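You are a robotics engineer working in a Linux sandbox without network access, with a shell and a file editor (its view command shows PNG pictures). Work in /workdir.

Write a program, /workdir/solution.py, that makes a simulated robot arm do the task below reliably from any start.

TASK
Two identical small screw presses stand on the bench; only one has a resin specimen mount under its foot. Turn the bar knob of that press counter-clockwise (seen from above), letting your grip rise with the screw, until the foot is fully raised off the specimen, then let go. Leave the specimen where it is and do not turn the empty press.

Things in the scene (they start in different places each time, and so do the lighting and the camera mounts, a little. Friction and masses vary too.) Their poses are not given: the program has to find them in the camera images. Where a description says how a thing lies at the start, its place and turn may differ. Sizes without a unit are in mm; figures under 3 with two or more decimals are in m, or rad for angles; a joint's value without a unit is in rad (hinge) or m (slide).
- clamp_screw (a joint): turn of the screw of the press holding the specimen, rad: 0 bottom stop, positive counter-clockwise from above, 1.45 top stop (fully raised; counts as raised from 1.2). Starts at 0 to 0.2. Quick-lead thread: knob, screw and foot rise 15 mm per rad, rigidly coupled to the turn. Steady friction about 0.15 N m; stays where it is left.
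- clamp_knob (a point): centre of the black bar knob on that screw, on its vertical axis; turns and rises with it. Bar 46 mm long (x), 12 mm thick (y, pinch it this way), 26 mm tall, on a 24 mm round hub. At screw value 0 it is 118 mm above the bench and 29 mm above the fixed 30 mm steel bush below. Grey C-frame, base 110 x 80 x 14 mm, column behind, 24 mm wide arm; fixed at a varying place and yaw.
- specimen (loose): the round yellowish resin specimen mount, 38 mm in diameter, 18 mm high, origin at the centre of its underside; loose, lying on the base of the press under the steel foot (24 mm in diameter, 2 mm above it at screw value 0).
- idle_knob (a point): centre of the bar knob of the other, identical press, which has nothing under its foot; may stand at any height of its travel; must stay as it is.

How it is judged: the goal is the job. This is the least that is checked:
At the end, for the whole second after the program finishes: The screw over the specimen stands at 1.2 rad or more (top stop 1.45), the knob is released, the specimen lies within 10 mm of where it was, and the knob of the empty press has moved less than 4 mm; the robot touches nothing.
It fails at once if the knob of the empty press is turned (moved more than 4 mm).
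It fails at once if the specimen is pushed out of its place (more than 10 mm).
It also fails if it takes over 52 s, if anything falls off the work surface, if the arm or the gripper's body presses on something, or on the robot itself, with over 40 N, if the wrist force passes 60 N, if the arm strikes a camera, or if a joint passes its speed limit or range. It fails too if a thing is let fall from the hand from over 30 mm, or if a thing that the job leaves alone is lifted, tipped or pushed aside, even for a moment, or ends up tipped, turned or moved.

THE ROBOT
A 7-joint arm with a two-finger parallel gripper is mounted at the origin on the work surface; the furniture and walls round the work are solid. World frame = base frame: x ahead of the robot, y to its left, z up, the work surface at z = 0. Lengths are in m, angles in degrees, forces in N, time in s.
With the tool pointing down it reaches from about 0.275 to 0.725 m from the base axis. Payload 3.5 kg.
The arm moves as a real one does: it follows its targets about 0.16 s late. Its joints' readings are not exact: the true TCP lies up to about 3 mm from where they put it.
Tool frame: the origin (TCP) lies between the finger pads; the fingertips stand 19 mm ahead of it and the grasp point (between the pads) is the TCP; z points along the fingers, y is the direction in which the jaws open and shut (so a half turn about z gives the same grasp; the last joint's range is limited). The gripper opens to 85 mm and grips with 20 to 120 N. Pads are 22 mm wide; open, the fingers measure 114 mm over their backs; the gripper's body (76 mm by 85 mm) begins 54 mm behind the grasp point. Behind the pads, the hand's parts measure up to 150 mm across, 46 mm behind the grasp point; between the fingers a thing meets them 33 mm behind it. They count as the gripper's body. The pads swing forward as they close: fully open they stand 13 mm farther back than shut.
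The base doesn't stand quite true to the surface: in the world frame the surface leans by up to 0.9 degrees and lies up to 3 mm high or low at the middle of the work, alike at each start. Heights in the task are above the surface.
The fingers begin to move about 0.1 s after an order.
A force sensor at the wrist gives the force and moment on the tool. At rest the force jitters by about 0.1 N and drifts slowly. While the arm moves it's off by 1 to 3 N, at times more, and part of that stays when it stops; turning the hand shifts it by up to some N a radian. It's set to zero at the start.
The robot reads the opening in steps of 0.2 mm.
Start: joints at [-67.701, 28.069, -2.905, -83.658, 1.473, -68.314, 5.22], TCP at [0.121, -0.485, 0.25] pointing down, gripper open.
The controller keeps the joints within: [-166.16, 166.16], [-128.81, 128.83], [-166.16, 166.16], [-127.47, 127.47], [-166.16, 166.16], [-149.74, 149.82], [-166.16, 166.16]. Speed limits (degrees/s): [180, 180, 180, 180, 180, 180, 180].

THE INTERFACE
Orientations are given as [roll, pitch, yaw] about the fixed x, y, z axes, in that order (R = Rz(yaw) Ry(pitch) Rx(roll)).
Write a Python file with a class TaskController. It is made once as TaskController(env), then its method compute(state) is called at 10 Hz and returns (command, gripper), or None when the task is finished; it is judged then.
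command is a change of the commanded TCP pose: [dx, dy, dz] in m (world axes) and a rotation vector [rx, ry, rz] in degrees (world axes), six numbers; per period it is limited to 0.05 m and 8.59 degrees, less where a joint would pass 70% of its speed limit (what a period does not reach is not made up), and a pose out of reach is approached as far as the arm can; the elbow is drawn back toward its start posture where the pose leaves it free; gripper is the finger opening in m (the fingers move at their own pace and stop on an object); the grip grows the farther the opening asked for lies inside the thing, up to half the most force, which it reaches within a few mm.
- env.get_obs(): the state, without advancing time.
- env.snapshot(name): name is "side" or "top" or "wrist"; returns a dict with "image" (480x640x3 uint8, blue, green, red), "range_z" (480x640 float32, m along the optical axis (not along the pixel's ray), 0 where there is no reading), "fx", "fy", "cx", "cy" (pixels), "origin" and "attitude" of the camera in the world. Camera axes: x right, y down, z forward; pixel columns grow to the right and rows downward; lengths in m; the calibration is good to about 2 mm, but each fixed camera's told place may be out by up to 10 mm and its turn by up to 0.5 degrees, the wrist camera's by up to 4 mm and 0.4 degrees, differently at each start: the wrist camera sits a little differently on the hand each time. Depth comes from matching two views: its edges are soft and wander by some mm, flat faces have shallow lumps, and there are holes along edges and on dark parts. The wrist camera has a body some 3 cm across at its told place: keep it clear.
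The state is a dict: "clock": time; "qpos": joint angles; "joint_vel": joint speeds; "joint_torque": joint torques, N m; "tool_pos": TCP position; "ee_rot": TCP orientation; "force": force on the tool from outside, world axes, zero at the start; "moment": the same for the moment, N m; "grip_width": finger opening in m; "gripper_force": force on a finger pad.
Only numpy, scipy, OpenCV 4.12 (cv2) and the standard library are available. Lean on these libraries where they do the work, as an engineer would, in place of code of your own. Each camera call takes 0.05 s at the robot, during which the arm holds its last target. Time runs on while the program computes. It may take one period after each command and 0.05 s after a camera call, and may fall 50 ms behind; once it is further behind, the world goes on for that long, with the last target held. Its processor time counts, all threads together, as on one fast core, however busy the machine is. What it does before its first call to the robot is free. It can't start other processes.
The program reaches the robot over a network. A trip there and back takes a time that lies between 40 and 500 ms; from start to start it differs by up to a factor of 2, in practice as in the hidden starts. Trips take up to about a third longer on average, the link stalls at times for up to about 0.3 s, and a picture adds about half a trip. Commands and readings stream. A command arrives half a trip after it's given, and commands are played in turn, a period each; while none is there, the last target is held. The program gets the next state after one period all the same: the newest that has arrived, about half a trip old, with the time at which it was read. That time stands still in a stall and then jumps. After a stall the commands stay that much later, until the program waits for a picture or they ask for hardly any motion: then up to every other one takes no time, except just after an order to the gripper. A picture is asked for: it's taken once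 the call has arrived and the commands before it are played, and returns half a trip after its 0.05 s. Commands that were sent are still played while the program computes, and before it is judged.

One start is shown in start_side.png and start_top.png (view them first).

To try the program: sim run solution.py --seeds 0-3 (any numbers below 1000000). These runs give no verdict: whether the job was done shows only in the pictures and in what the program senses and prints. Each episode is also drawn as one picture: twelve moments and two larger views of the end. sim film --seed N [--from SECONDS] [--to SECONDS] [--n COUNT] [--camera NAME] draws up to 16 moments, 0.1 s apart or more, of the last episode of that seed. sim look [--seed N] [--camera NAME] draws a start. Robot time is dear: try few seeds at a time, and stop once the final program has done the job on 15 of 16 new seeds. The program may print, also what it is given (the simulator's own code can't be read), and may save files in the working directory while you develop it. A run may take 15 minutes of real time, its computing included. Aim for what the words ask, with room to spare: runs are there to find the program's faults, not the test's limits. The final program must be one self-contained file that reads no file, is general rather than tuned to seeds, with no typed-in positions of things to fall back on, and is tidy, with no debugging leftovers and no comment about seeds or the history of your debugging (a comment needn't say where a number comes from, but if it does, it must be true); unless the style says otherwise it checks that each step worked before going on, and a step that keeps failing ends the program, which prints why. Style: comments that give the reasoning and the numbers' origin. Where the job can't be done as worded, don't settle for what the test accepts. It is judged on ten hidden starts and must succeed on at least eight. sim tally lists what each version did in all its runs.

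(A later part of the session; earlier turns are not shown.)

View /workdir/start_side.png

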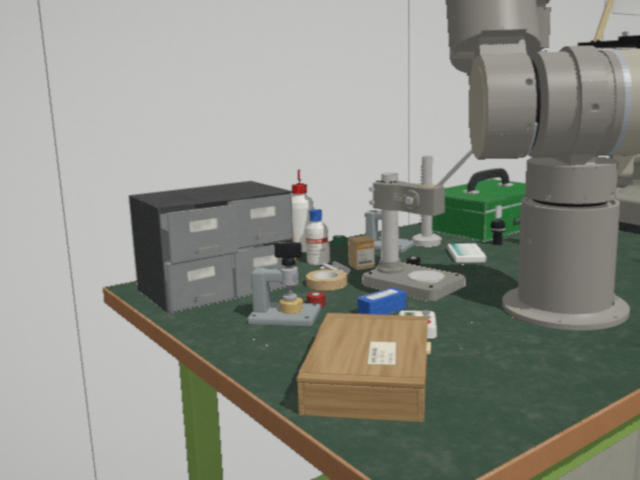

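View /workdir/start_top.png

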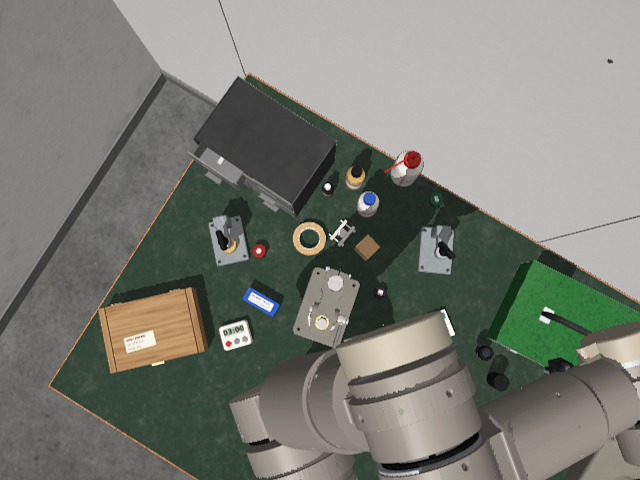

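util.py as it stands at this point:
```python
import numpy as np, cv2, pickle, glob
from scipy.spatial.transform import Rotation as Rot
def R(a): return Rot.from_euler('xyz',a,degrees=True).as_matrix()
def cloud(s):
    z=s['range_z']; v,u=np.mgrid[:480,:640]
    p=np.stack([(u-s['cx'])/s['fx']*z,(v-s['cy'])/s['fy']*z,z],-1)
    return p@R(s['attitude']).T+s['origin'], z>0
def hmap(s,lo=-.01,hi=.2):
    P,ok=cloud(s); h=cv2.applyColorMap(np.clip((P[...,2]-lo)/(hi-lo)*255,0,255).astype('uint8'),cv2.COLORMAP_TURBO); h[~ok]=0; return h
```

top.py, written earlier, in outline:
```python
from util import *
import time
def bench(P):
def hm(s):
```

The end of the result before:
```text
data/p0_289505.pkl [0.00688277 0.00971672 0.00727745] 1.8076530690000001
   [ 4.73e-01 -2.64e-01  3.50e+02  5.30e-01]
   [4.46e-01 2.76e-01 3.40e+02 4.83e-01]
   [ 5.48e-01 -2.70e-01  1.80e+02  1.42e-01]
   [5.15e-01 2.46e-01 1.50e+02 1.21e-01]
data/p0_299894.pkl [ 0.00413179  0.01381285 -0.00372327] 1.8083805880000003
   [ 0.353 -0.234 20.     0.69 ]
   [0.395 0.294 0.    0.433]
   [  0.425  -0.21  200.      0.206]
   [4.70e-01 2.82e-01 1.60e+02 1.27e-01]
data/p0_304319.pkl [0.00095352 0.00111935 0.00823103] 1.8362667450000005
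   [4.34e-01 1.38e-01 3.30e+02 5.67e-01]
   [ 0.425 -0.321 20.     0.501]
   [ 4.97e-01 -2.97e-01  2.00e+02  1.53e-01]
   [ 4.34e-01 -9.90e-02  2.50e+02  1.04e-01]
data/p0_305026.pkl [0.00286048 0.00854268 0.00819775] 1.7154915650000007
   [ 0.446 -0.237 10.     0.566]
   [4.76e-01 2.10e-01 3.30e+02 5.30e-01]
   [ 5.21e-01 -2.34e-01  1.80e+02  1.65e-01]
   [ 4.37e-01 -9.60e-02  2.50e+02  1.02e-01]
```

```bash
cd /workdir; (cat util.py; sed -e '/^from util/d' -e '/^if __name__/,$d' top.py; cat <<'E'
def down(yaw): return Rot.from_euler('xyz',[np.pi,0,yaw])
class TaskController:
    def __init__(s, env): s.env=env; s.g=s.run(); s.log=[]; s.grip=.085
    def compute(s, st):
        s.st=st; s.log.append(st)
        return next(s.g,None)
    def step(s,p,yaw):
        r=down(yaw); c=np.r_[p-s.p,np.degrees((r*s.r.inv()).as_rotvec())]; s.p=p.copy(); s.r=r; s.yaw=yaw
        return c,s.grip
    def move(s,p,yaw):
        p=np.array(p); pol=lambda p,y: np.array([np.hypot(*p[:2]),np.arctan2(p[1],p[0]),p[2],y])
        a,b=pol(s.p,s.yaw),pol(p,yaw); d=b-a
        T=max(np.linalg.norm([d[0],d[1]*.5,d[2]])/.25,abs(d[3])/1.0,.6); n=int(T*15)
        for k in range(1,n+1):
            t=k/n;q=a+d*(3*t*t-2*t**3); yield s.step(np.array([q[0]*np.cos(q[1]),q[0]*np.sin(q[1]),q[2]]),q[3])
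    def wait(s,n):
        for _ in range(n): yield np.zeros(6),s.grip
    def run(s):
        s.p=s.st['tool_pos'].copy(); s.r=Rot.from_euler('xyz',s.st['ee_rot'],degrees=True); s.yaw=np.radians(s.st['ee_rot'][2])
        top=s.env.snapshot('top'); pr=sorted(find(hm(top)[0])[:2],key=lambda r:r[1]); D=dict(top=top,pr=pr,views=[])
        yield from s.move(s.p+[0,0,.06],s.yaw)
        for i,(x,y,yaw,_) in enumerate(pr):
            yaw=(yaw+np.pi)%(2*np.pi)-np.pi
            yield from s.move([x,y,.31],yaw)
            for z,dy,g in ((.31,0,.085),(.21,0,.085),(.21,45,.04),(.21,90,.04)):
                s.grip=g
                yield from s.move([x,y,z],yaw+np.radians(dy)); yield from s.wait(8)
                w=s.env.snapshot('wrist'); st=s.env.get_obs(); D['views'].append((i,w,st))
                print(st['clock'],np.round(st['qpos']),np.round((st['tool_pos']-s.p)*1e3,2),np.round(st['ee_rot'],2),round(np.degrees(s.yaw),2),np.round(st['force'],2),np.round(st['moment'],3))
            s.grip=.085
            yield from s.move([x,y,.31],yaw+np.pi/2)
        D['log']=s.log
        pickle.dump(D,open(f'/workdir/data/p1_{int(abs(top["origin"][0])*1e6)}.pkl','wb'))
E
) > probe1.py; sim run probe1.py --seeds 2,4; ls pics data
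```

```text
seed 2: ran (27.88 s, 0.25 s of it while the program computed)
  peaks (forces smoothed over 0.04 s; joint_speed as a share of its limit): {'wrist_N': 0.99, 'joint_speed': 0.42}
  printed:
    5.925 [-29.  28.   9. -72.  -4. -80. -10.] [-1.24 -0.25  0.27] [ 1.799e+02 -2.000e-02 -1.008e+01] -10.0 [-0.4   0.08  0.38] [ 0.002 -0.005 -0.006]
    8.0333 [-25.  33.   3. -81.  -2. -65. -12.] [-1.15 -0.28  0.23] [ 1.7989e+02 -4.0000e-02 -1.0080e+01] -10.0 [-0.06  0.27  0.31] [-0.004 -0.004  0.001]
    10.3833 [-28.  32.   7. -83.  -4. -65. -55.] [-1.09 -0.31  0.27] [ 1.7988e+02 -3.0000e-02  3.4920e+01] 35.0 [-0.31  0.77  0.19] [0.004 0.001 0.003]
    12.6917 [-29.  32.   9. -84.  -5. -65. -99.] [-1.04 -0.35  0.26] [ 1.7987e+02 -1.0000e-02  7.9920e+01] 80.0 [-0.44  0.09  0.11] [-0.002  0.    -0.   ]
    18.775 [ 39.  28.  -1. -72.   1. -80.  58.] [-1.26 -0.25  0.29] [ 1.799e+02 -2.000e-02 -2.007e+01] -20.0 [-0.05  0.35 -0.04] [ 0.008 -0.007 -0.001]
    20.8917 [ 39.  33.  -2. -83.   1. -64.  57.] [-1.79  0.25 -0.09] [ 1.799e+02  5.000e-02 -2.007e+01] -20.0 [-0.21  0.19 -0.02] [ 0.008  0.004 -0.002]
    23.1583 [ 36.  31.   4. -85.  -2. -64.  15.] [-1.18 -0.21  0.28] [ 1.799e+02 -3.000e-02  2.493e+01] 25.0 [-0.29  0.29  0.22] [0.002 0.    0.003]
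    25.45 [ 34.  30.   7. -87.  -4. -63. -29.] [-1.03 -0.08  0.28] [ 1.7987e+02 -5.0000e-02  6.9920e+01] 70.0 [-0.53  0.3  -0.24] [ 0.006 -0.     0.004]
seed 4: ran (27.15 s, 0.31 s of it while the program computed)
  peaks (forces smoothed over 0.04 s; joint_speed as a share of its limit): {'wrist_N': 0.87, 'joint_speed': 0.37}
  printed:
    5.8667 [-29.  24.   6. -78.  -3. -78. -13.] [-1.24 -0.25  0.27] [ 1.799e+02 -2.000e-02 -1.008e+01] -10.0 [ 0.79 -0.36 -0.27] [-0.008 -0.031  0.002]
    7.8917 [-26.  30.   1. -87.  -1. -63. -15.] [-1.18 -0.27  0.21] [ 1.7989e+02 -4.0000e-02 -1.0080e+01] -10.0 [ 0.75  0.01 -0.31] [-0.    -0.033  0.012]
    10.1167 [-28.  29.   4. -89.  -2. -62. -58.] [-1.1  -0.32  0.28] [ 1.7987e+02 -3.0000e-02  3.4920e+01] 35.0 [ 1.15  0.01 -0.1 ] [-0.003 -0.024  0.01 ]
    12.3 [ -30.   28.    6.  -90.   -3.  -62. -102.] [-1.01 -0.33  0.27] [ 1.7986e+02 -1.0000e-02  7.9920e+01] 80.0 [ 0.98  0.34 -0.06] [ 0.021 -0.029  0.015]
    18.325 [ 34.  29.   1. -70.  -1. -81.  35.] [-1.26 -0.25  0.29] [ 1.799e+02 -2.000e-02 -8.000e-02] 0.0 [ 0.61 -0.12  0.21] [-0.004 -0.022  0.009]
    20.3583 [ 35.  34.  -1. -80.   0. -65.  34.] [-1.28 -0.38  0.31] [ 1.7989e+02 -2.0000e-02 -8.0000e-02] 0.0 [ 0.56 -0.36  0.32] [-0.004 -0.02   0.008]
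    22.5667 [ 31.  32.   5. -83.  -3. -65.  -8.] [-1.18 -0.19  0.3 ] [ 1.7989e+02 -4.0000e-02  4.4930e+01] 45.0 [ 1.05  0.14 -0.1 ] [ 0.007 -0.035  0.013]
    24.7583 [ 29.  31.   8. -84.  -5. -65. -52.] [-0.93  0.01  0.28] [ 1.7985e+02 -6.0000e-02  8.9920e+01] 90.0 [1.33 0.77 0.12] [ 0.028 -0.038  0.012]
seed 2 drawn, picture: /workdir/pics/film_6_2.png
seed 4 drawn, picture: /workdir/pics/film_6_4.png
2 run
data:
p0_289505.pkl
p0_299894.pkl
p0_304319.pkl
p0_305026.pkl
p1_289505.pkl
p1_302930.pkl

pics:
film_6_2.png
film_6_4.png
look_1.png
look_2.png
look_3.png
```

```bash
cd /workdir; cat > v3.py <<'E'
from util import *
for n,f in zip('ab',sorted(glob.glob('data/p1_*'))):
    D=pickle.load(open(f,'rb')); V=D['views']
    c=lambda im: im[80:440,110:530]
    rows=[]
    for i in (0,4):
        rows.append(np.hstack([c(w['image']) for _,w,_ in V[i:i+4]])); rows.append(np.hstack([c(hmap(w,hi=.16)) for _,w,_ in V[i:i+4]]))
    cv2.imwrite(n+'.png',np.vstack(rows))
E
python3 v3.py
```

View /workdir/a.png

View /workdir/b.png

View /workdir/pics/film_6_2.png

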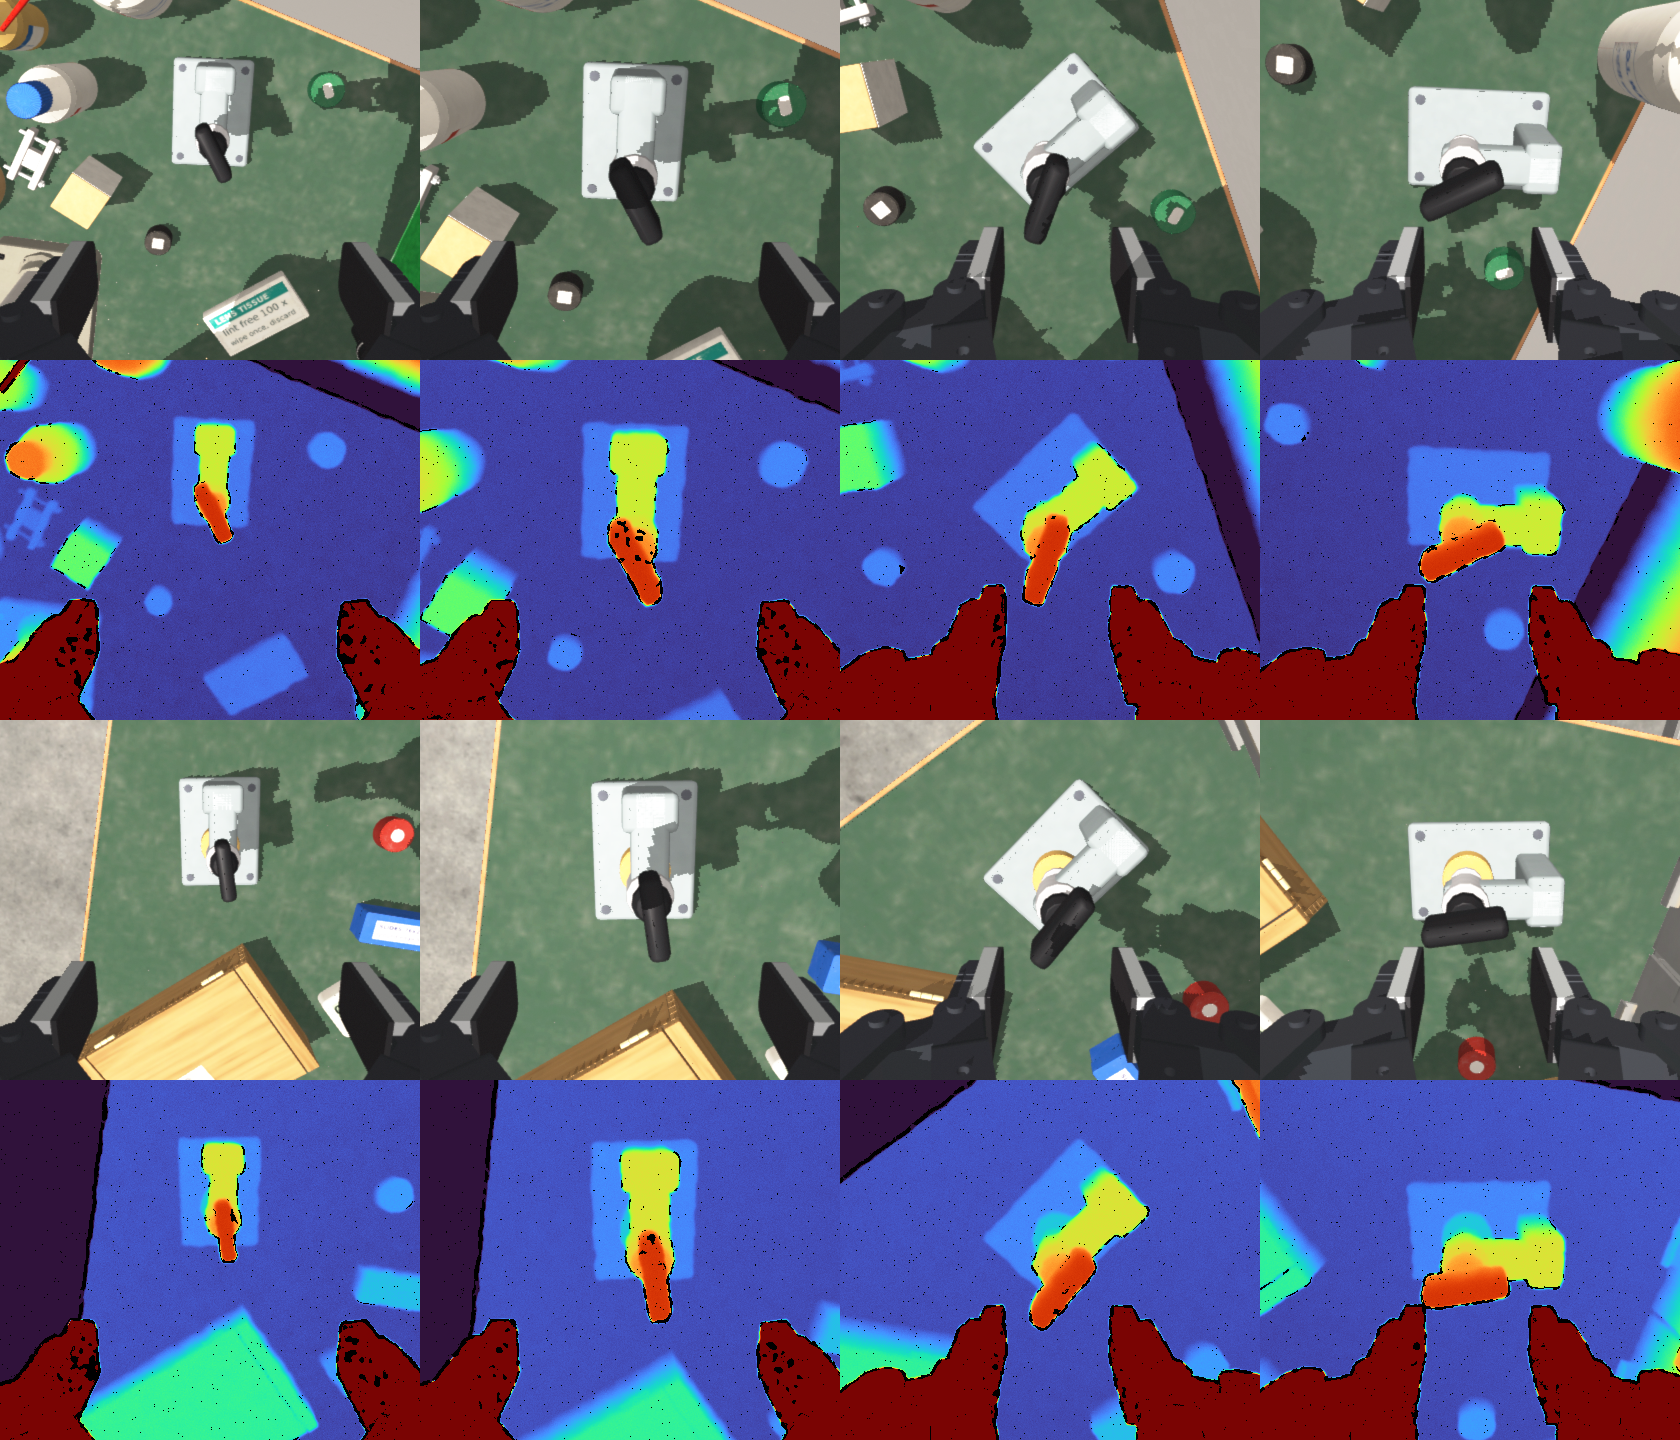

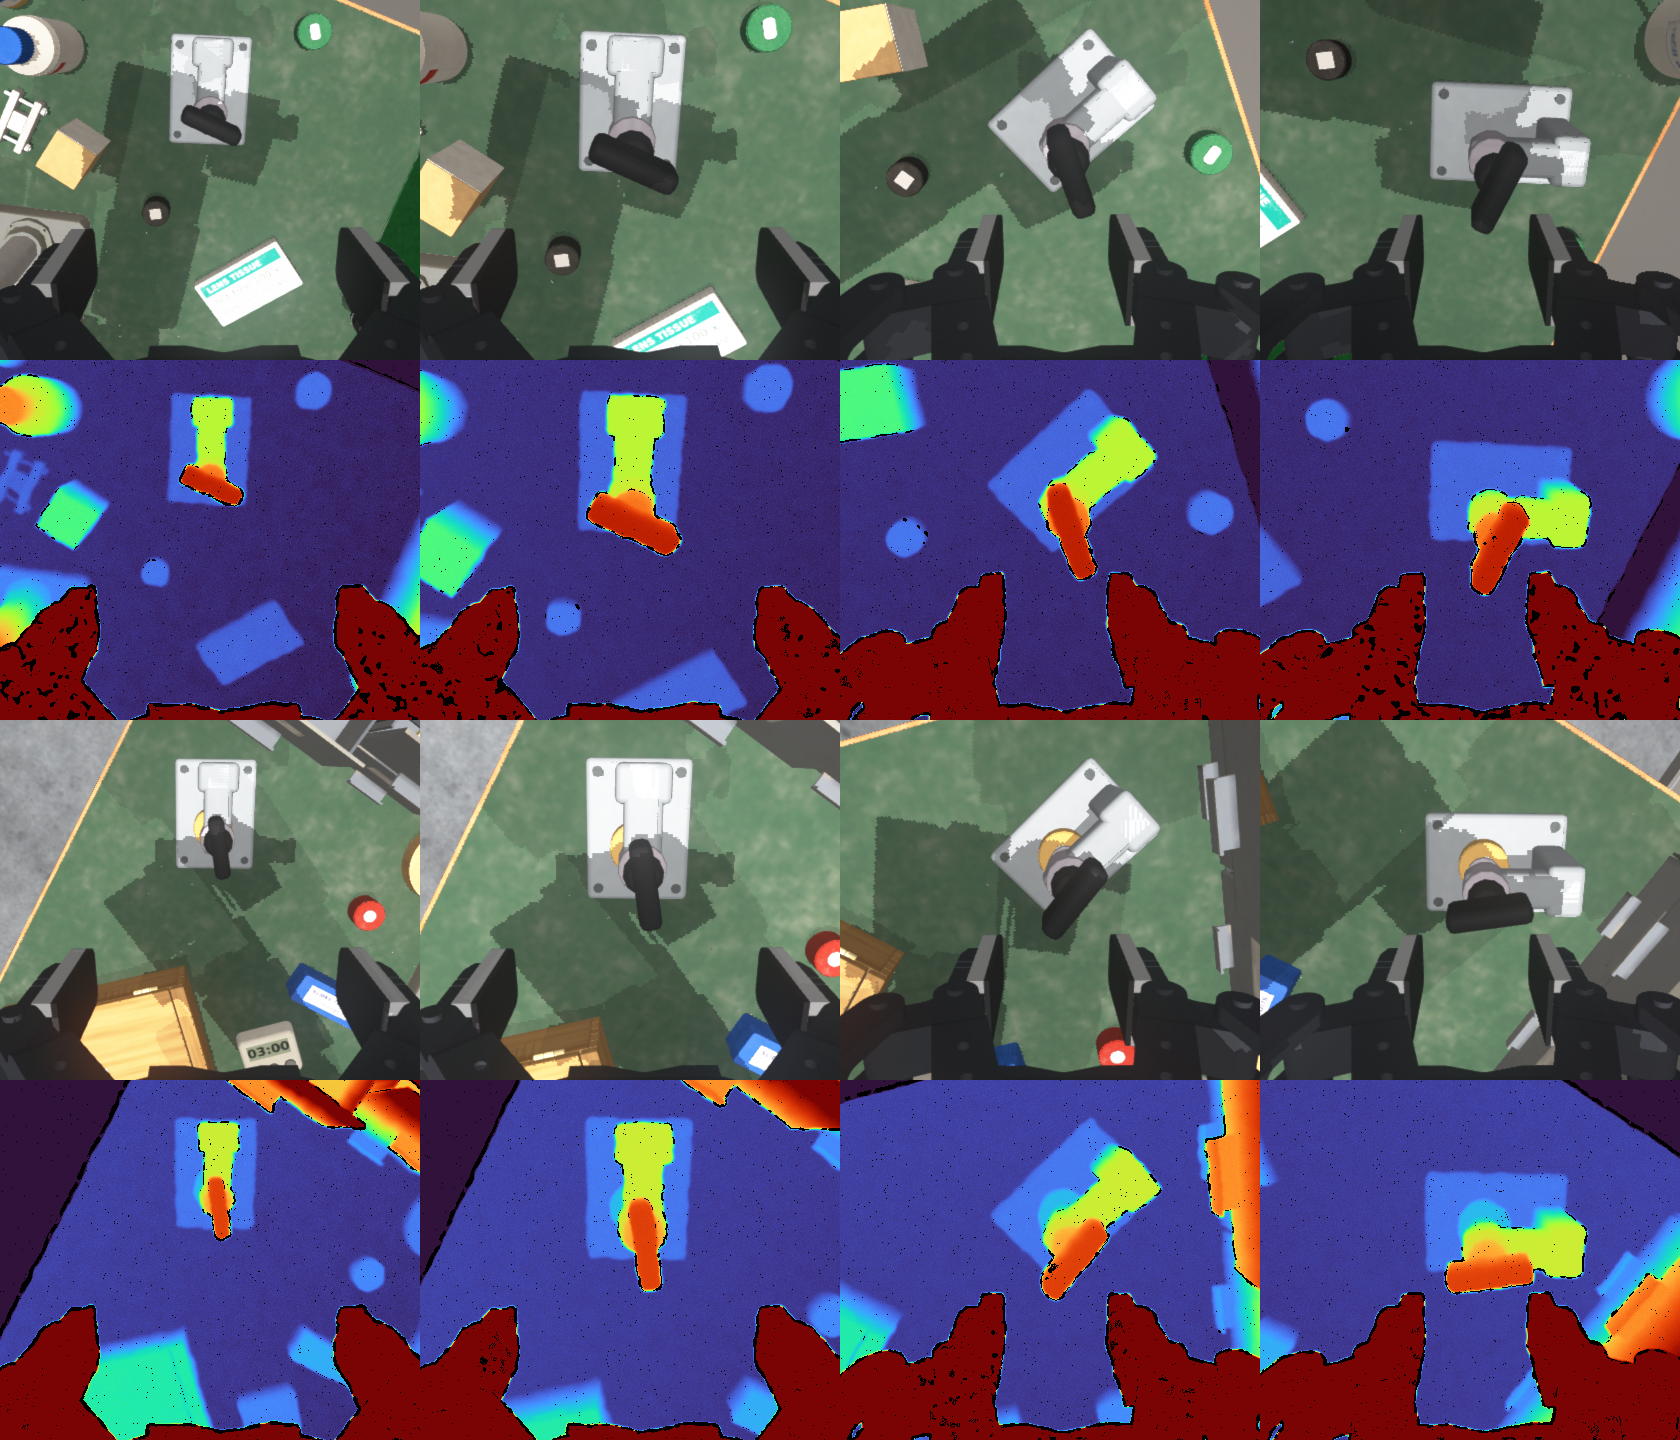

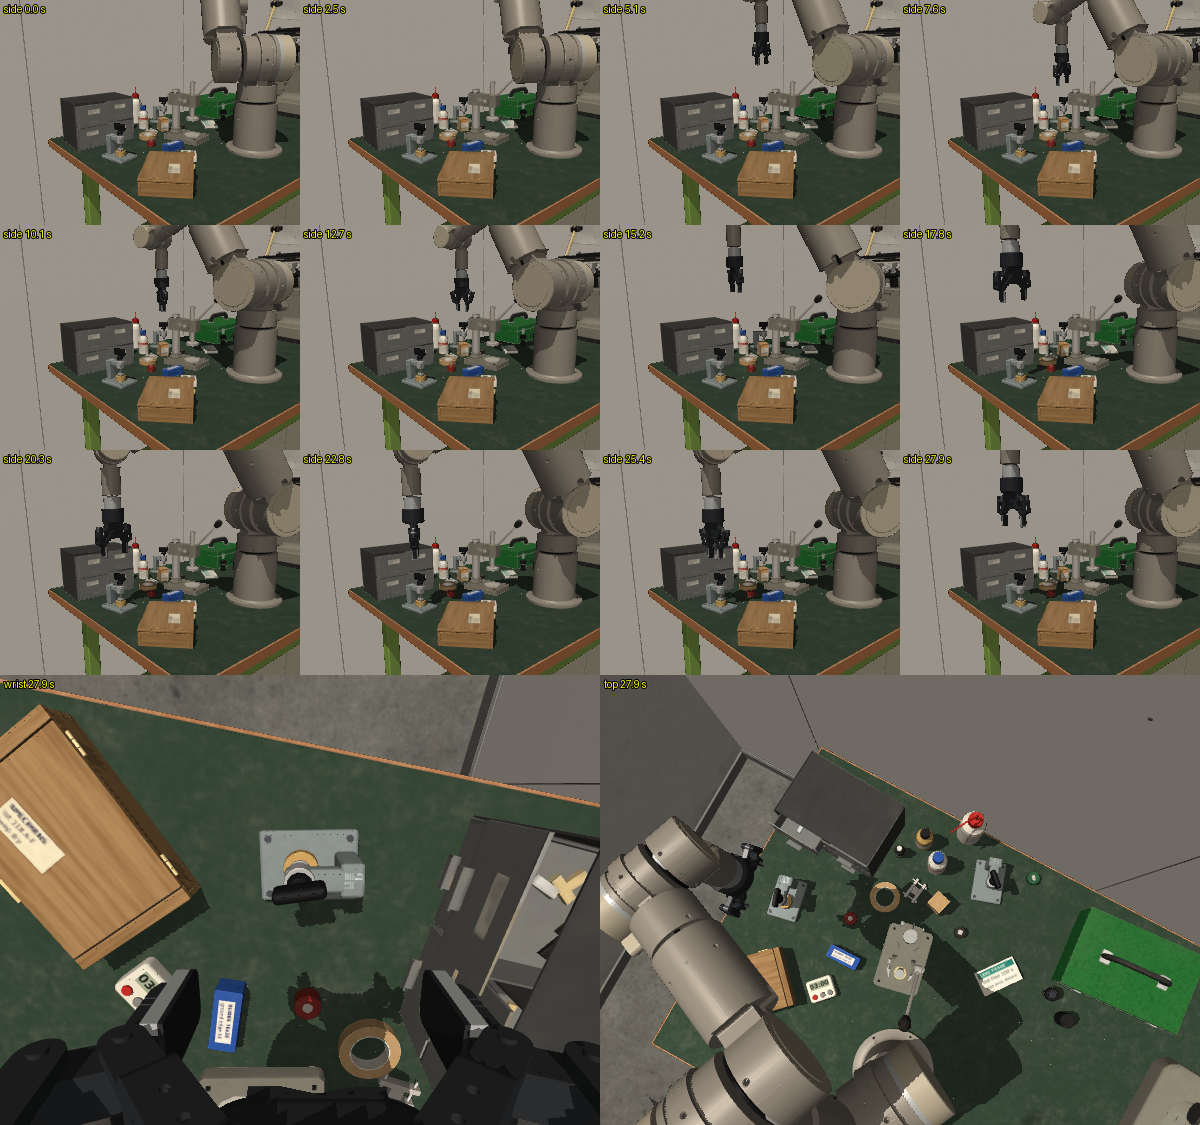

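```bash
cd /workdir; cat > v4.py <<'E'
from util import *
from top import bench
np.set_printoptions(suppress=True,precision=2,linewidth=200)
ims=[]
for f in sorted(glob.glob('data/p1_*')):
    D=pickle.load(open(f,'rb')); row=[]
    for i,w,st in D['views']:
        x,y,yaw,_=D['pr'][i]; P,ok=cloud(w); r=np.hypot(P[...,0]-x,P[...,1]-y)
        c=bench(P[ok&(r<.15)]); h=P[...,2]-P[...,:2]@c[:2]-c[2]
        m=ok&(r<.04)&(h>.11)&(h<.17); top=np.percentile(h[m],90)
        out=[]
        for dz in (.004,.008):
            q=P[m&(h>top-dz)]; (cx,cy),(a,b),an=cv2.minAreaRect((q[:,:2]*1e3).astype('f4'))
            if a<b: a,b,an=b,a,an+90
            ev,V=np.linalg.eigh(np.cov(q[:,:2].T))
            out+=[cx,cy,a,b,(an+90)%180-90]
        pl=P[ok&(r<.09)&(h>.011)&(h<.017)]
        g=np.zeros((200,200),'uint8');ij=((pl[:,:2]-[x,y])*1e3+100).astype(int);g[ij[:,1],ij[:,0]]=1
        g=cv2.morphologyEx(cv2.morphologyEx(g,cv2.MORPH_CLOSE,np.ones((3,3))),cv2.MORPH_OPEN,np.ones((5,5)))
        rect=cv2.minAreaRect(cv2.findNonZero(g))
        print(i,np.array([st['ee_rot'][2],top*1e3,*np.degrees(c[:2]),(c@[x,y,1])*1e3]),np.array(out),np.array([*rect[1],rect[2]]))
        # ortho
        im=np.zeros((360,360,3),'uint8'); k=ok&(r<.085)&(h<.17); q=P[k]; o=np.argsort(q[:,2]); d=q[o,:2]-[x,y]
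        u=d@[np.cos(yaw),np.sin(yaw)];v=d@[-np.sin(yaw),np.cos(yaw)]
        col=cv2.applyColorMap(np.clip(h[k][o]/.16*255,0,255).astype('uint8')[:,None],cv2.COLORMAP_TURBO)[:,0]
        im[(180-u*2000).astype(int),(180-v*2000).astype(int)]=col; row.append(im)
    ims+= [np.hstack(row[:4]),np.hstack(row[4:])]
    print()
cv2.imwrite('a.png',np.vstack(ims))
E
python3 v4.py
```

View /workdir/a.png

```text
0 [-10.08 138.42   0.28   0.13   1.23] [ 463.19 -265.89   44.42   10.86   16.25  462.48 -265.88   46.27   12.13   16.31] [ 79.12 108.79  77.05]
0 [-10.08 138.38   0.31   0.14   1.14] [ 462.43 -265.41   44.35   10.89   17.62  461.35 -265.27   46.58   12.16   17.36] [ 79.23 108.05  77.28]
0 [ 34.92 138.45   0.44   0.15   1.1 ] [ 461.25 -275.36   62.07   47.94  -18.96  461.38 -275.31   61.4    48.71  -17.81] [ 79.18 107.16  77.47]
0 [ 79.92 138.3    0.51   0.23   1.06] [ 471.62 -281.83   67.81   42.76   15.37  471.57 -281.71   67.92   42.89   15.13] [ 78.96 107.48  76.76]
1 [-20.07 133.03   0.36   0.28   5.26] [433.96 266.82  42.45  10.48 -12.93 433.58 266.72  43.93  11.68 -11.03] [ 79.65 108.38  70.5 ]
1 [-20.07 132.87   0.36   0.26   5.14] [433.46 266.43  43.75  11.02 -10.27 432.53 266.96  46.58  12.1  -11.54] [ 79.98 109.24  70.35]
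1 [ 24.93 132.81   0.5    0.26   5.1 ] [431.97 268.87  72.35  32.87 -50.69 431.21 268.21  72.17  35.38 -50.07] [ 54.66 115.67  88.36]
1 [ 69.92 132.85   0.59   0.33   5.04] [437.44 259.08  70.59  26.1  -19.92 437.44 259.08  70.59  26.1  -19.92] [ 77.16 108.47  71.57]

0 [-10.08 149.2    0.22   0.4   -4.18] [ 445.47 -271.24   42.36   10.68   55.93  445.05 -271.38   43.48   12.29   54.65] [ 79.06 107.33  76.57]
0 [-10.08 149.13   0.23   0.42  -3.67] [ 445.37 -271.     44.48   11.59   54.35  444.91 -271.13   45.46   12.85   54.72] [ 79.36 107.18  77.38]
0 [ 34.92 149.25   0.19   0.28  -3.72] [ 426.04 -273.21   61.89   59.74   73.4   426.15 -273.     62.27   59.84   73.13] [ 79.44 109.32  77.32]
0 [ 79.92 149.24   0.24   0.17  -3.74] [ 435.29 -277.22   63.68   42.1    15.39  435.49 -277.     64.2    42.41   15.39] [ 79.75 108.61  77.01]
1 [ -0.08 133.95   0.32   0.48   0.24] [481.02 247.44  43.68  10.06   9.15 480.21 247.29  45.79  10.92   7.64] [ 78.52 108.16  89.01]
1 [ -0.08 133.99   0.32   0.49   0.69] [481.52 246.59  44.87  11.3    8.77 481.39 246.6   45.99  11.82   8.83] [ 78.93 108.2   88.96]
1 [ 44.93 133.92   0.3    0.34   0.63] [468.07 246.66  64.39  41.03 -22.83 468.36 246.91  64.44  41.26 -23.65] [ 79. 107.  90.]
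1 [ 89.92 133.89   0.37   0.23   0.57] [473.6  242.19  73.81  30.61  -2.54 473.6  242.19  73.81  30.61  -2.54] [ 78. 108.  90.]
```

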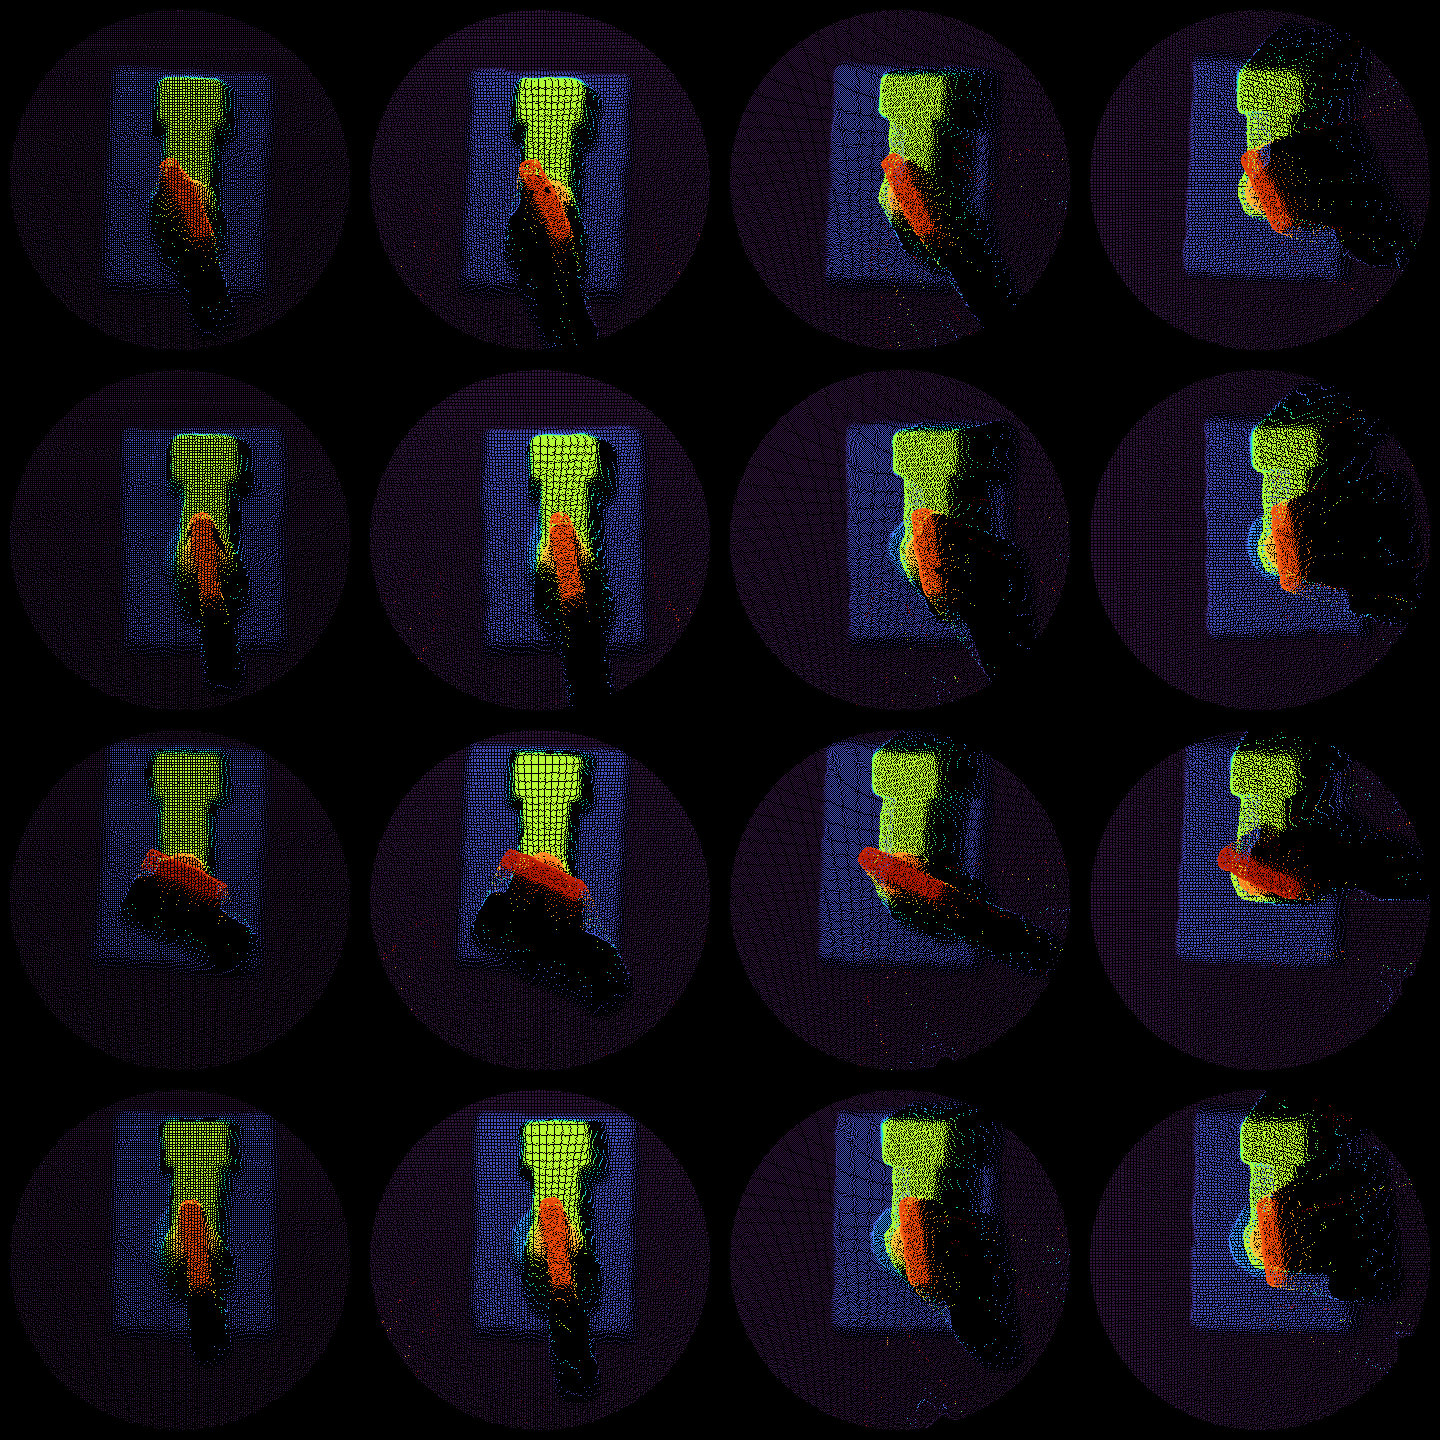

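```bash
cd /workdir; cat > solution.py <<'E'
"""Raise the screw of the press that holds the specimen.

1. The top camera finds both presses by their shape and suggests the loaded one.
2. The wrist camera confirms the specimen and measures the bar knob.
3. The hand pinches the bar and follows the thread, yielding to the wrist force,
   until the torque shows the top stop.
4. The hand lets go, and the wrist camera checks that the screw is up.

Lengths are in m and angles in rad, except where the robot's interface wants degrees.
"""
from collections import namedtuple

import cv2
import numpy as np
from scipy.spatial.transform import Rotation

# From the task description.
PERIOD = 0.1
LEAD = 0.015                # rise of the screw per rad
TOP_STOP = 1.45
BAR_LENGTH, BAR_THICKNESS = 0.046, 0.012
BAR_TOP = 0.118 + 0.013     # top face of the bar above the bench at screw value 0
REACH = 0.725
WIDE_OPEN = 0.085

# Heights of the TCP above the bench. The clutter along the way measured 0.25 at most.
TRAVEL_HEIGHT = 0.31
# The fingertips clear a fully raised knob (0.153) by 45 mm; a pixel is 0.5 mm on the bar.
VIEW_HEIGHT = 0.22

# 12 mm of room on each side of the bar, three times the wrist camera's error.
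APPROACH_OPENING = 0.036
GRIP_OPENING = 0.010

FORCE_DEADBAND = 3.0
COMPLIANCE = 5e-5
MAX_YIELD_SPEED = 0.002
FORCE_ABORT = 40.0

TURN_SPEED, CREEP_SPEED = 0.30, 0.07
STOP_DOUBT = 0.15
STOP_TORQUE = 0.40
RAISED = TOP_STOP - 0.10

RETRY_DEADLINE = 34.0

Press = namedtuple("Press", "xy yaw")               # screw axis; direction to the column
Bar = namedtuple("Bar", "xy yaw top screw")         # centre, direction, world z of top, turn
View = namedtuple("View", "bar specimen hand_yaw")  # what one wrist picture shows


class StepFailed(Exception):
    """A step did not work; the message says why."""


# ---------------------------------------------------------------- geometry

def nearest_half_turn(angle, reference):
    """The angle + k * pi nearest the reference: a bar and a grasp repeat every half turn."""
    return reference + (angle - reference + np.pi / 2) % np.pi - np.pi / 2


def rot2(angle):
    return np.array([[np.cos(angle), -np.sin(angle)], [np.sin(angle), np.cos(angle)]])


def pointing_down(yaw):
    return Rotation.from_euler("xyz", [np.pi, 0.0, yaw])


def azimuth(xy):
    return np.arctan2(xy[1], xy[0])


# -------------------------------------------------------------- perception

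def world_points(shot):
    """The world point of every pixel, and which pixels have a depth reading."""
    z = shot["range_z"]
    row, col = np.indices(z.shape)
    in_camera = np.dstack([(col - shot["cx"]) / shot["fx"] * z,
                           (row - shot["cy"]) / shot["fy"] * z, z])
    attitude = Rotation.from_euler("xyz", shot["attitude"], degrees=True).as_matrix()
    return in_camera @ attitude.T + shot["origin"], z > 0


def heights_above_bench(points, usable):
    """Heights over the bench plane fitted in the same picture, so camera errors cancel."""
    low = points[usable & (np.abs(points[..., 2]) < 0.03)][::7]
    if len(low) < 300:
        raise StepFailed("the bench is not in the picture")
    design = np.c_[low[:, :2], np.ones(len(low))]
    plane = np.array([0.0, 0.0, np.median(low[:, 2])])
    for band in (0.010, 0.007, 0.005, 0.003):  # narrowing sheds the 14 mm press bases
        inlier = np.abs(low[:, 2] - design @ plane) < band
        plane = np.linalg.lstsq(design[inlier], low[inlier, 2], rcond=None)[0]
    return points[..., 2] - points[..., :2] @ plane[:2] - plane[2]


def yellowish(image):
    """Red to yellow hues with some colour in them; the presses are grey or black."""
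    hsv = cv2.cvtColor(image, cv2.COLOR_BGR2HSV)
    return cv2.inRange(hsv, (10, 50, 40), (35, 255, 255)) > 0


def distance_from(points, xy):
    return np.hypot(points[..., 0] - xy[0], points[..., 1] - xy[1])


def find_presses(shot):
    """Both presses in a top picture, the one with more yellow under its screw first.

    A plan of the heights is matched, at every 10 degrees, with the three levels of a press:
    bench all round, the 14 mm base, and the tall spine of column, arm and knob. The score
    is the product of the shares that agree, so all three must be there.
    """
    cell = 0.003  # a little over one pixel of the top camera
    points, valid = world_points(shot)
    valid &= distance_from(points, (0, 0)) < REACH + 0.05
    height = heights_above_bench(points, valid)
    valid &= (height > -0.02) & (height < 0.35)
    corner = points[valid][:, :2].min(axis=0)
    index = np.rint((points[valid][:, :2] - corner) / cell).astype(int)
    plan = np.full(index.max(axis=0) + 1, -1.0)
    np.maximum.at(plan, tuple(index.T), height[valid])
    levels = [((plan > low) & (plan <= high)).astype(np.float32)
              for low, high in ((-0.02, 0.007), (0.007, 0.035), (0.06, 0.165))]

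    offsets = np.moveaxis(np.mgrid[-32:33, -32:33], 0, -1) * cell
    yaws = np.radians(np.arange(-180, 180, 10))
    scores = []
    for yaw in yaws:
        x, y = np.moveaxis(offsets @ rot2(yaw), -1, 0)

        def box(front, back, half_width):
            return (x > front) & (x < back) & (np.abs(y) < half_width)

        # Measured in wrist pictures: the base runs from -44 to +66 mm of the screw axis.
        # The gaps between the three regions allow for the soft depth edges.
        regions = (box(-0.059, 0.081, 0.055) & ~box(-0.049, 0.071, 0.045),
                   box(-0.041, 0.063, 0.037) & ~box(-0.029, 0.076, 0.022),
                   box(-0.016, 0.056, 0.012))
        shares = [cv2.filter2D(level, -1, np.float32(region / region.sum()),
                               borderType=cv2.BORDER_CONSTANT)
                  for level, region in zip(levels, regions)]
        scores.append(shares[0] * shares[1] * shares[2])
    best, best_yaw = np.max(scores, axis=0), yaws[np.argmax(scores, axis=0)]

    presses = []
    for _ in range(2):
        i, j = np.unravel_index(best.argmax(), best.shape)
        if best[i, j] < 0.2:  # presses scored over 0.4, other things about 0.1
            break
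        presses.append(Press(corner + cell * np.array([i, j]), best_yaw[i, j]))
        cv2.circle(best, (int(j), int(i)), int(0.09 / cell), 0.0, -1)
    yellow = points[valid & yellowish(shot["image"])]
    return sorted(presses, key=lambda press: -np.sum(distance_from(yellow, press.xy) < 0.035))


def measure_press(shot, xy):
    """The bar near xy in a wrist picture, and whether a specimen lies under it."""
    points, valid = world_points(shot)
    radius = distance_from(points, xy)
    height = heights_above_bench(points, valid & (radius < 0.15))

    # Only the knob stands over 0.11 here. Its top 7 mm leave out the hub, and the largest
    # patch (small holes bridged) leaves out stray depths at the edges of the fingers.
    knob = valid & (radius < 0.05) & (height > 0.11) & (height < 0.17)
    if knob.sum() < 300:
        raise StepFailed("no knob in the wrist picture")
    top = np.percentile(height[knob], 90)
    face = knob & (np.abs(height - top) < 0.007)
    bridged = cv2.morphologyEx(face.astype(np.uint8), cv2.MORPH_CLOSE, np.ones((7, 7)))
    _, labels, stats, _ = cv2.connectedComponentsWithStats(bridged)
    face &= labels == 1 + stats[1:, cv2.CC_STAT_AREA].argmax()
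    centre, size, degrees = cv2.minAreaRect(np.float32(points[face][:, :2]))
    if abs(max(size) - BAR_LENGTH) > 0.006 or abs(min(size) - BAR_THICKNESS) > 0.005:
        raise StepFailed(f"the knob measures {max(size) * 1e3:.0f} x {min(size) * 1e3:.0f} mm")
    bar = Bar(xy=np.array(centre), yaw=np.radians(degrees + 90 * (size[0] < size[1])),
              top=top + np.median(points[face][:, 2] - height[face]),
              screw=(top - BAR_TOP) / LEAD)

    # The specimen fills the heights 14 to 32 mm, and it alone is yellow there.
    resin = (valid & (distance_from(points, bar.xy) < 0.03)
             & (height > 0.02) & (height < 0.038) & yellowish(shot["image"]))
    return bar, resin.sum() > 60


def merge_views(views):
    """One bar from views taken at different hand yaws.

    The wrist camera's mounting error e (up to 4 mm) turns with the hand while the screw
    axis stays put: seen = axis + R(hand yaw) e. Solving for both gives the axis in the
    arm's own coordinates, so the arm's position error drops out too.
    """
    design = np.vstack([np.c_[np.eye(2), rot2(view.hand_yaw)] for view in views])
    bars = [view.bar for view in views]
    seen = np.concatenate([bar.xy for bar in bars])
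    solution = np.linalg.lstsq(design, seen, rcond=None)[0]
    if np.abs(design @ solution - seen).max() > 0.003:
        raise StepFailed("the wrist pictures disagree on the place of the knob")
    return Bar(xy=solution[:2],
               yaw=np.mean([nearest_half_turn(bar.yaw, bars[0].yaw) for bar in bars]),
               top=np.mean([bar.top for bar in bars]),
               screw=np.mean([bar.screw for bar in bars]))


# ----------------------------------------------------------------- control

class TaskController:
    """The job is a generator that yields one command per period."""

    def __init__(self, env):
        self.env = env
        self.state = None
        self.position = self.attitude = self.yaw = None  # the commanded TCP pose
        self.opening = WIDE_OPEN
        self.force_zero, self.torque_zero = np.zeros(3), 0.0
        self.job = self.run()

    def compute(self, state):
        self.state = state
        return next(self.job, None)

    # -- motion

    def command(self, position, yaw):
        attitude = pointing_down(yaw)
        change = np.r_[position - self.position,
                       (attitude * self.attitude.inv()).as_rotvec(degrees=True)]
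        self.position, self.attitude, self.yaw = position, attitude, yaw
        return change, self.opening

    def hold(self):
        return np.zeros(6), self.opening

    def adopt_measured_pose(self):
        """Commands are increments; starting again from the reading keeps them from drifting."""
        self.position = np.array(self.state["tool_pos"])
        self.attitude = Rotation.from_euler("xyz", self.state["ee_rot"], degrees=True)
        self.yaw = np.radians(self.state["ee_rot"][2])

    def move(self, position, yaw, speed=0.35, force_limit=None):
        """A smooth move on an arc about the base, which keeps clear of base and walls.

        The hand's yaw is counted from the radial direction, where the last joint is near
        its middle, so the hand never turns through that joint's end stop.
        """
        def polar(point, hand_yaw):
            relative = (hand_yaw - azimuth(point) + np.pi) % (2 * np.pi) - np.pi
            return np.array([np.hypot(*point[:2]), azimuth(point), point[2], relative])

        start = polar(self.position, self.yaw)
        span = polar(position, yaw) - start
        length = np.linalg.norm(span[:3] * [1, start[0], 1])
        # A smoothstep peaks at 1.5 times its mean speed. 1.5 rad/s is half the joints' limit.
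        steps = max(4, int(np.ceil(1.5 * max(length / speed, abs(span[3]) / 1.5) / PERIOD)))
        for t in np.arange(1, steps + 1) / steps:
            if force_limit and np.linalg.norm(self.force()) > force_limit:
                raise StepFailed("the hand touched something on its way")
            r, angle, z, relative = start + span * t * t * (3 - 2 * t)
            yield self.command(np.array([r * np.cos(angle), r * np.sin(angle), z]),
                               angle + relative)

    def wait_for(self, condition, complaint, timeout=3.0):
        for _ in range(round(timeout / PERIOD)):
            if condition():
                return
            yield self.hold()
        raise StepFailed(complaint)

    def settle(self):
        """Wait until two successive readings show the hand at rest at its target."""
        previous = self.state

        def at_rest():
            nonlocal previous
            before, now = previous, self.state
            previous = now
            attitude = Rotation.from_euler("xyz", now["ee_rot"], degrees=True)
            return (now["clock"] > before["clock"]  # a stalled link repeats its reading
                    and np.linalg.norm(now["tool_pos"] - before["tool_pos"]) < 0.0004
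                    and np.linalg.norm(now["tool_pos"] - self.position) < 0.003
                    and (attitude * self.attitude.inv()).magnitude() < 0.006)

        yield from self.wait_for(at_rest, "the arm did not reach its target")

    def set_opening(self, opening):
        self.opening = opening
        yield from self.wait_for(lambda: abs(self.state["grip_width"] - opening) < 0.003,
                                 "the fingers did not reach their opening")

    # -- force

    def tare(self):
        self.force_zero = np.array(self.state["force"])
        self.torque_zero = self.state["moment"][2]

    def force(self):
        return self.state["force"] - self.force_zero

    def resisting_torque(self):
        return self.torque_zero - self.state["moment"][2]

    def comply(self, turn=0.0):
        """One period along the thread, drifting with the force that the knob puts on the hand."""
        force = self.force()
        if np.linalg.norm(force) > FORCE_ABORT:
            raise StepFailed(f"the knob pushes on the hand with {np.linalg.norm(force):.0f} N")
        excess = force - np.clip(force, -FORCE_DEADBAND, FORCE_DEADBAND)
        drift = np.clip(COMPLIANCE * excess, -MAX_YIELD_SPEED, MAX_YIELD_SPEED) * PERIOD
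        return self.command(self.position + drift + [0, 0, LEAD * turn], self.yaw + turn)

    # -- steps

    def look(self, xy, yaw):
        """Measure the press from above; the holes in the depth differ between pictures."""
        yield from self.move(np.r_[xy, VIEW_HEIGHT], yaw)
        yield from self.settle()
        for tries_left in (2, 1, 0):
            try:
                return View(*measure_press(self.env.snapshot("wrist"), xy), yaw)
            except StepFailed:
                if not tries_left:
                    raise
                yield self.hold()

    def find_loaded_knob(self):
        """The bar of the press in which the wrist camera sees the specimen, and a grasp yaw."""
        for _ in range(3):
            presses = find_presses(self.env.snapshot("top"))
            if len(presses) == 2:
                break
            yield self.hold()
        for press in presses:
            # Of the two grasps, take the one that centres the turn in the last joint's range.
            along = nearest_half_turn(press.yaw, azimuth(press.xy) - TOP_STOP / 2)
            across = along + np.pi / 2
            yield from self.move(np.r_[self.position[:2], TRAVEL_HEIGHT], self.yaw)
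            yield from self.move(np.r_[press.xy, TRAVEL_HEIGHT], across)
            # With the hand across the frame, the camera looks in under the arm from the side.
            views = [(yield from self.look(press.xy, across))]
            if views[0].specimen:
                for yaw in (along + np.pi / 4, along):
                    views.append((yield from self.look(press.xy, yaw)))
                bar = merge_views(views)
                return bar._replace(yaw=nearest_half_turn(bar.yaw, along + bar.screw))
            print(f"The press at {np.round(press.xy, 3)} is empty.")
        raise StepFailed(f"no specimen in the {len(presses)} press(es) found")

    def pinch(self, bar):
        """Grip the bar with the TCP at its top: the tips then end 7 mm above the hub."""
        self.opening = APPROACH_OPENING
        self.adopt_measured_pose()
        yield from self.move(np.r_[bar.xy, bar.top + 0.035], bar.yaw)
        yield from self.settle()
        yield from self.set_opening(APPROACH_OPENING)
        self.tare()
        yield from self.move(np.r_[bar.xy, bar.top], bar.yaw, speed=0.05, force_limit=10.0)
        yield from self.settle()
        yield from self.set_opening(BAR_THICKNESS + 0.006)
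        self.tare()
        # The last millimetres go slowly, so a pad that touches first can centre the hand.
        for opening in np.linspace(self.opening, GRIP_OPENING, 16):
            self.opening = opening
            yield self.comply()
        for _ in range(8):
            yield self.comply()
        if abs(self.state["grip_width"] - BAR_THICKNESS) > 0.003 or self.state["gripper_force"] < 5:
            raise StepFailed(f"no hold on the bar: opening {self.state['grip_width'] * 1e3:.1f} mm")

    def turn_to_stop(self, bar):
        """Follow the thread upward, creeping near the end, until the stop resists."""
        expected = TOP_STOP - bar.screw
        turned = speed = 0.0
        while self.resisting_torque() < STOP_TORQUE:
            if turned > expected + 2 * STOP_DOUBT:
                raise StepFailed("the top stop was not felt")
            wanted = TURN_SPEED if turned < expected - STOP_DOUBT else CREEP_SPEED
            speed = min(wanted, speed + TURN_SPEED / 5)
            turned += speed * PERIOD
            yield self.comply(speed * PERIOD)
        print(f"Stop felt after {turned:.2f} rad (expected {expected:.2f}).")

    def let_go(self):
        yield from self.set_opening(APPROACH_OPENING)
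        yield from self.move(self.position + [0, 0, 0.03], self.yaw, speed=0.1)
        self.opening = WIDE_OPEN

    def raise_screw(self):
        self.adopt_measured_pose()
        bar = yield from self.find_loaded_knob()
        print(f"Loaded press at {np.round(bar.xy, 4)}, screw at {bar.screw:.2f} rad.")
        for _ in range(3):
            try:
                yield from self.pinch(bar)
                yield from self.turn_to_stop(bar)
            except StepFailed as fault:
                print(f"Letting go: {fault}.")
            yield from self.let_go()
            view = yield from self.look(bar.xy, self.yaw)
            yaw = nearest_half_turn(view.bar.yaw, self.yaw)
            print(f"The knob turned {yaw - bar.yaw:.2f} rad; by its height the screw is at "
                  f"{view.bar.screw:.2f} rad.")
            if view.bar.screw > RAISED:
                if not view.specimen:
                    raise StepFailed("the screw is up but the specimen is not seen")
                return
            if self.state["clock"] > RETRY_DEADLINE:
                break
            bar = view.bar._replace(xy=bar.xy, yaw=yaw)
        raise StepFailed("the screw is not fully raised")

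    def run(self):
        try:
            yield from self.raise_screw()
            print("Done: the foot is raised and the knob released.")
        except StepFailed as fault:
            print(f"Giving up: {fault}.")
E
cat > t1.py <<'E'
import pickle,glob,numpy as np,solution as S
np.set_printoptions(suppress=True,precision=2,linewidth=200)
for f in sorted(glob.glob('data/p0_*')): print(S.find_presses(pickle.load(open(f,'rb'))['top']))
for f in sorted(glob.glob('data/p1_*')):
    D=pickle.load(open(f,'rb')); print(S.find_presses(D['top']))
    for k in (0,4):
        vs=[]
        for i,w,st in D['views'][k+1:k+4]:
            b,sp=S.measure_press(w,np.array(D['pr'][i][:2])); vs.append(S.View(b,sp,np.radians(st['ee_rot'][2]))); print(b.xy*1e3,round(np.degrees(b.yaw)%180,1),round(b.top,4),round(b.screw,3),sp)
        A=np.vstack([np.c_[np.eye(2),S.rot2(v.hand_yaw)] for v in vs]);y=np.concatenate([v.bar.xy for v in vs])*1e3;x=np.linalg.lstsq(A,y,rcond=None)[0];print('  ->',x,A@x-y)
E
python3 t1.py
```

```text
[Press(xy=array([0.45, 0.27]), yaw=np.float64(-0.3490658503988659)), Press(xy=array([ 0.47, -0.26]), yaw=np.float64(-0.17453292519943295))]
[Press(xy=array([ 0.36, -0.23]), yaw=np.float64(0.3490658503988659)), Press(xy=array([0.4, 0.3]), yaw=np.float64(0.0))]
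[Press(xy=array([ 0.43, -0.32]), yaw=np.float64(0.3490658503988659)), Press(xy=array([0.44, 0.14]), yaw=np.float64(-0.5235987755982988))]
[Press(xy=array([0.48, 0.21]), yaw=np.float64(-0.5235987755982988)), Press(xy=array([ 0.45, -0.24]), yaw=np.float64(0.17453292519943295))]
[Press(xy=array([0.45, 0.27]), yaw=np.float64(-0.3490658503988659)), Press(xy=array([ 0.47, -0.26]), yaw=np.float64(-0.17453292519943295))]
[ 461.74 -265.32] 17.4 0.1395 0.493 False
[ 464.   -267.01] 15.1 0.1396 0.502 False
[ 466.79 -267.29] 15.3 0.1393 0.49 False
  -> [ 465.27 -263.72   -3.13   -2.09] [ 0.09  0.09 -0.09 -0.22 -0.    0.13]
[432.94 266.6 ] 170.5 0.1379 0.125 True
[434.29 264.93] 168.1 0.1379 0.125 True
[437.49 263.95] 169.6 0.1378 0.128 True
  -> [436.47 267.67  -3.07  -2.  ] [-0.04  0.24  0.24 -0.38 -0.2   0.14]
[Press(xy=array([0.48, 0.25]), yaw=np.float64(0.0)), Press(xy=array([ 0.44, -0.27]), yaw=np.float64(-0.17453292519943295))]
[ 444.93 -271.16] 54.5 0.1455 1.21 False
[ 446.33 -270.37] 55.2 0.1456 1.218 False
[ 446.78 -269.94] 54.3 0.1456 1.218 False
  -> [ 445.29 -269.52    0.05   -1.5 ] [ 0.14  0.15 -0.14 -0.35 -0.    0.21]
[481.38 246.59] 8.5 0.1347 0.2 True
[481.52 247.42] 7.7 0.1346 0.197 True
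[481.97 248.07] 7.4 0.1345 0.194 True
  -> [480.85 247.66   0.41  -0.94] [-0.12  0.13  0.29 -0.13 -0.17  0.  ]
```

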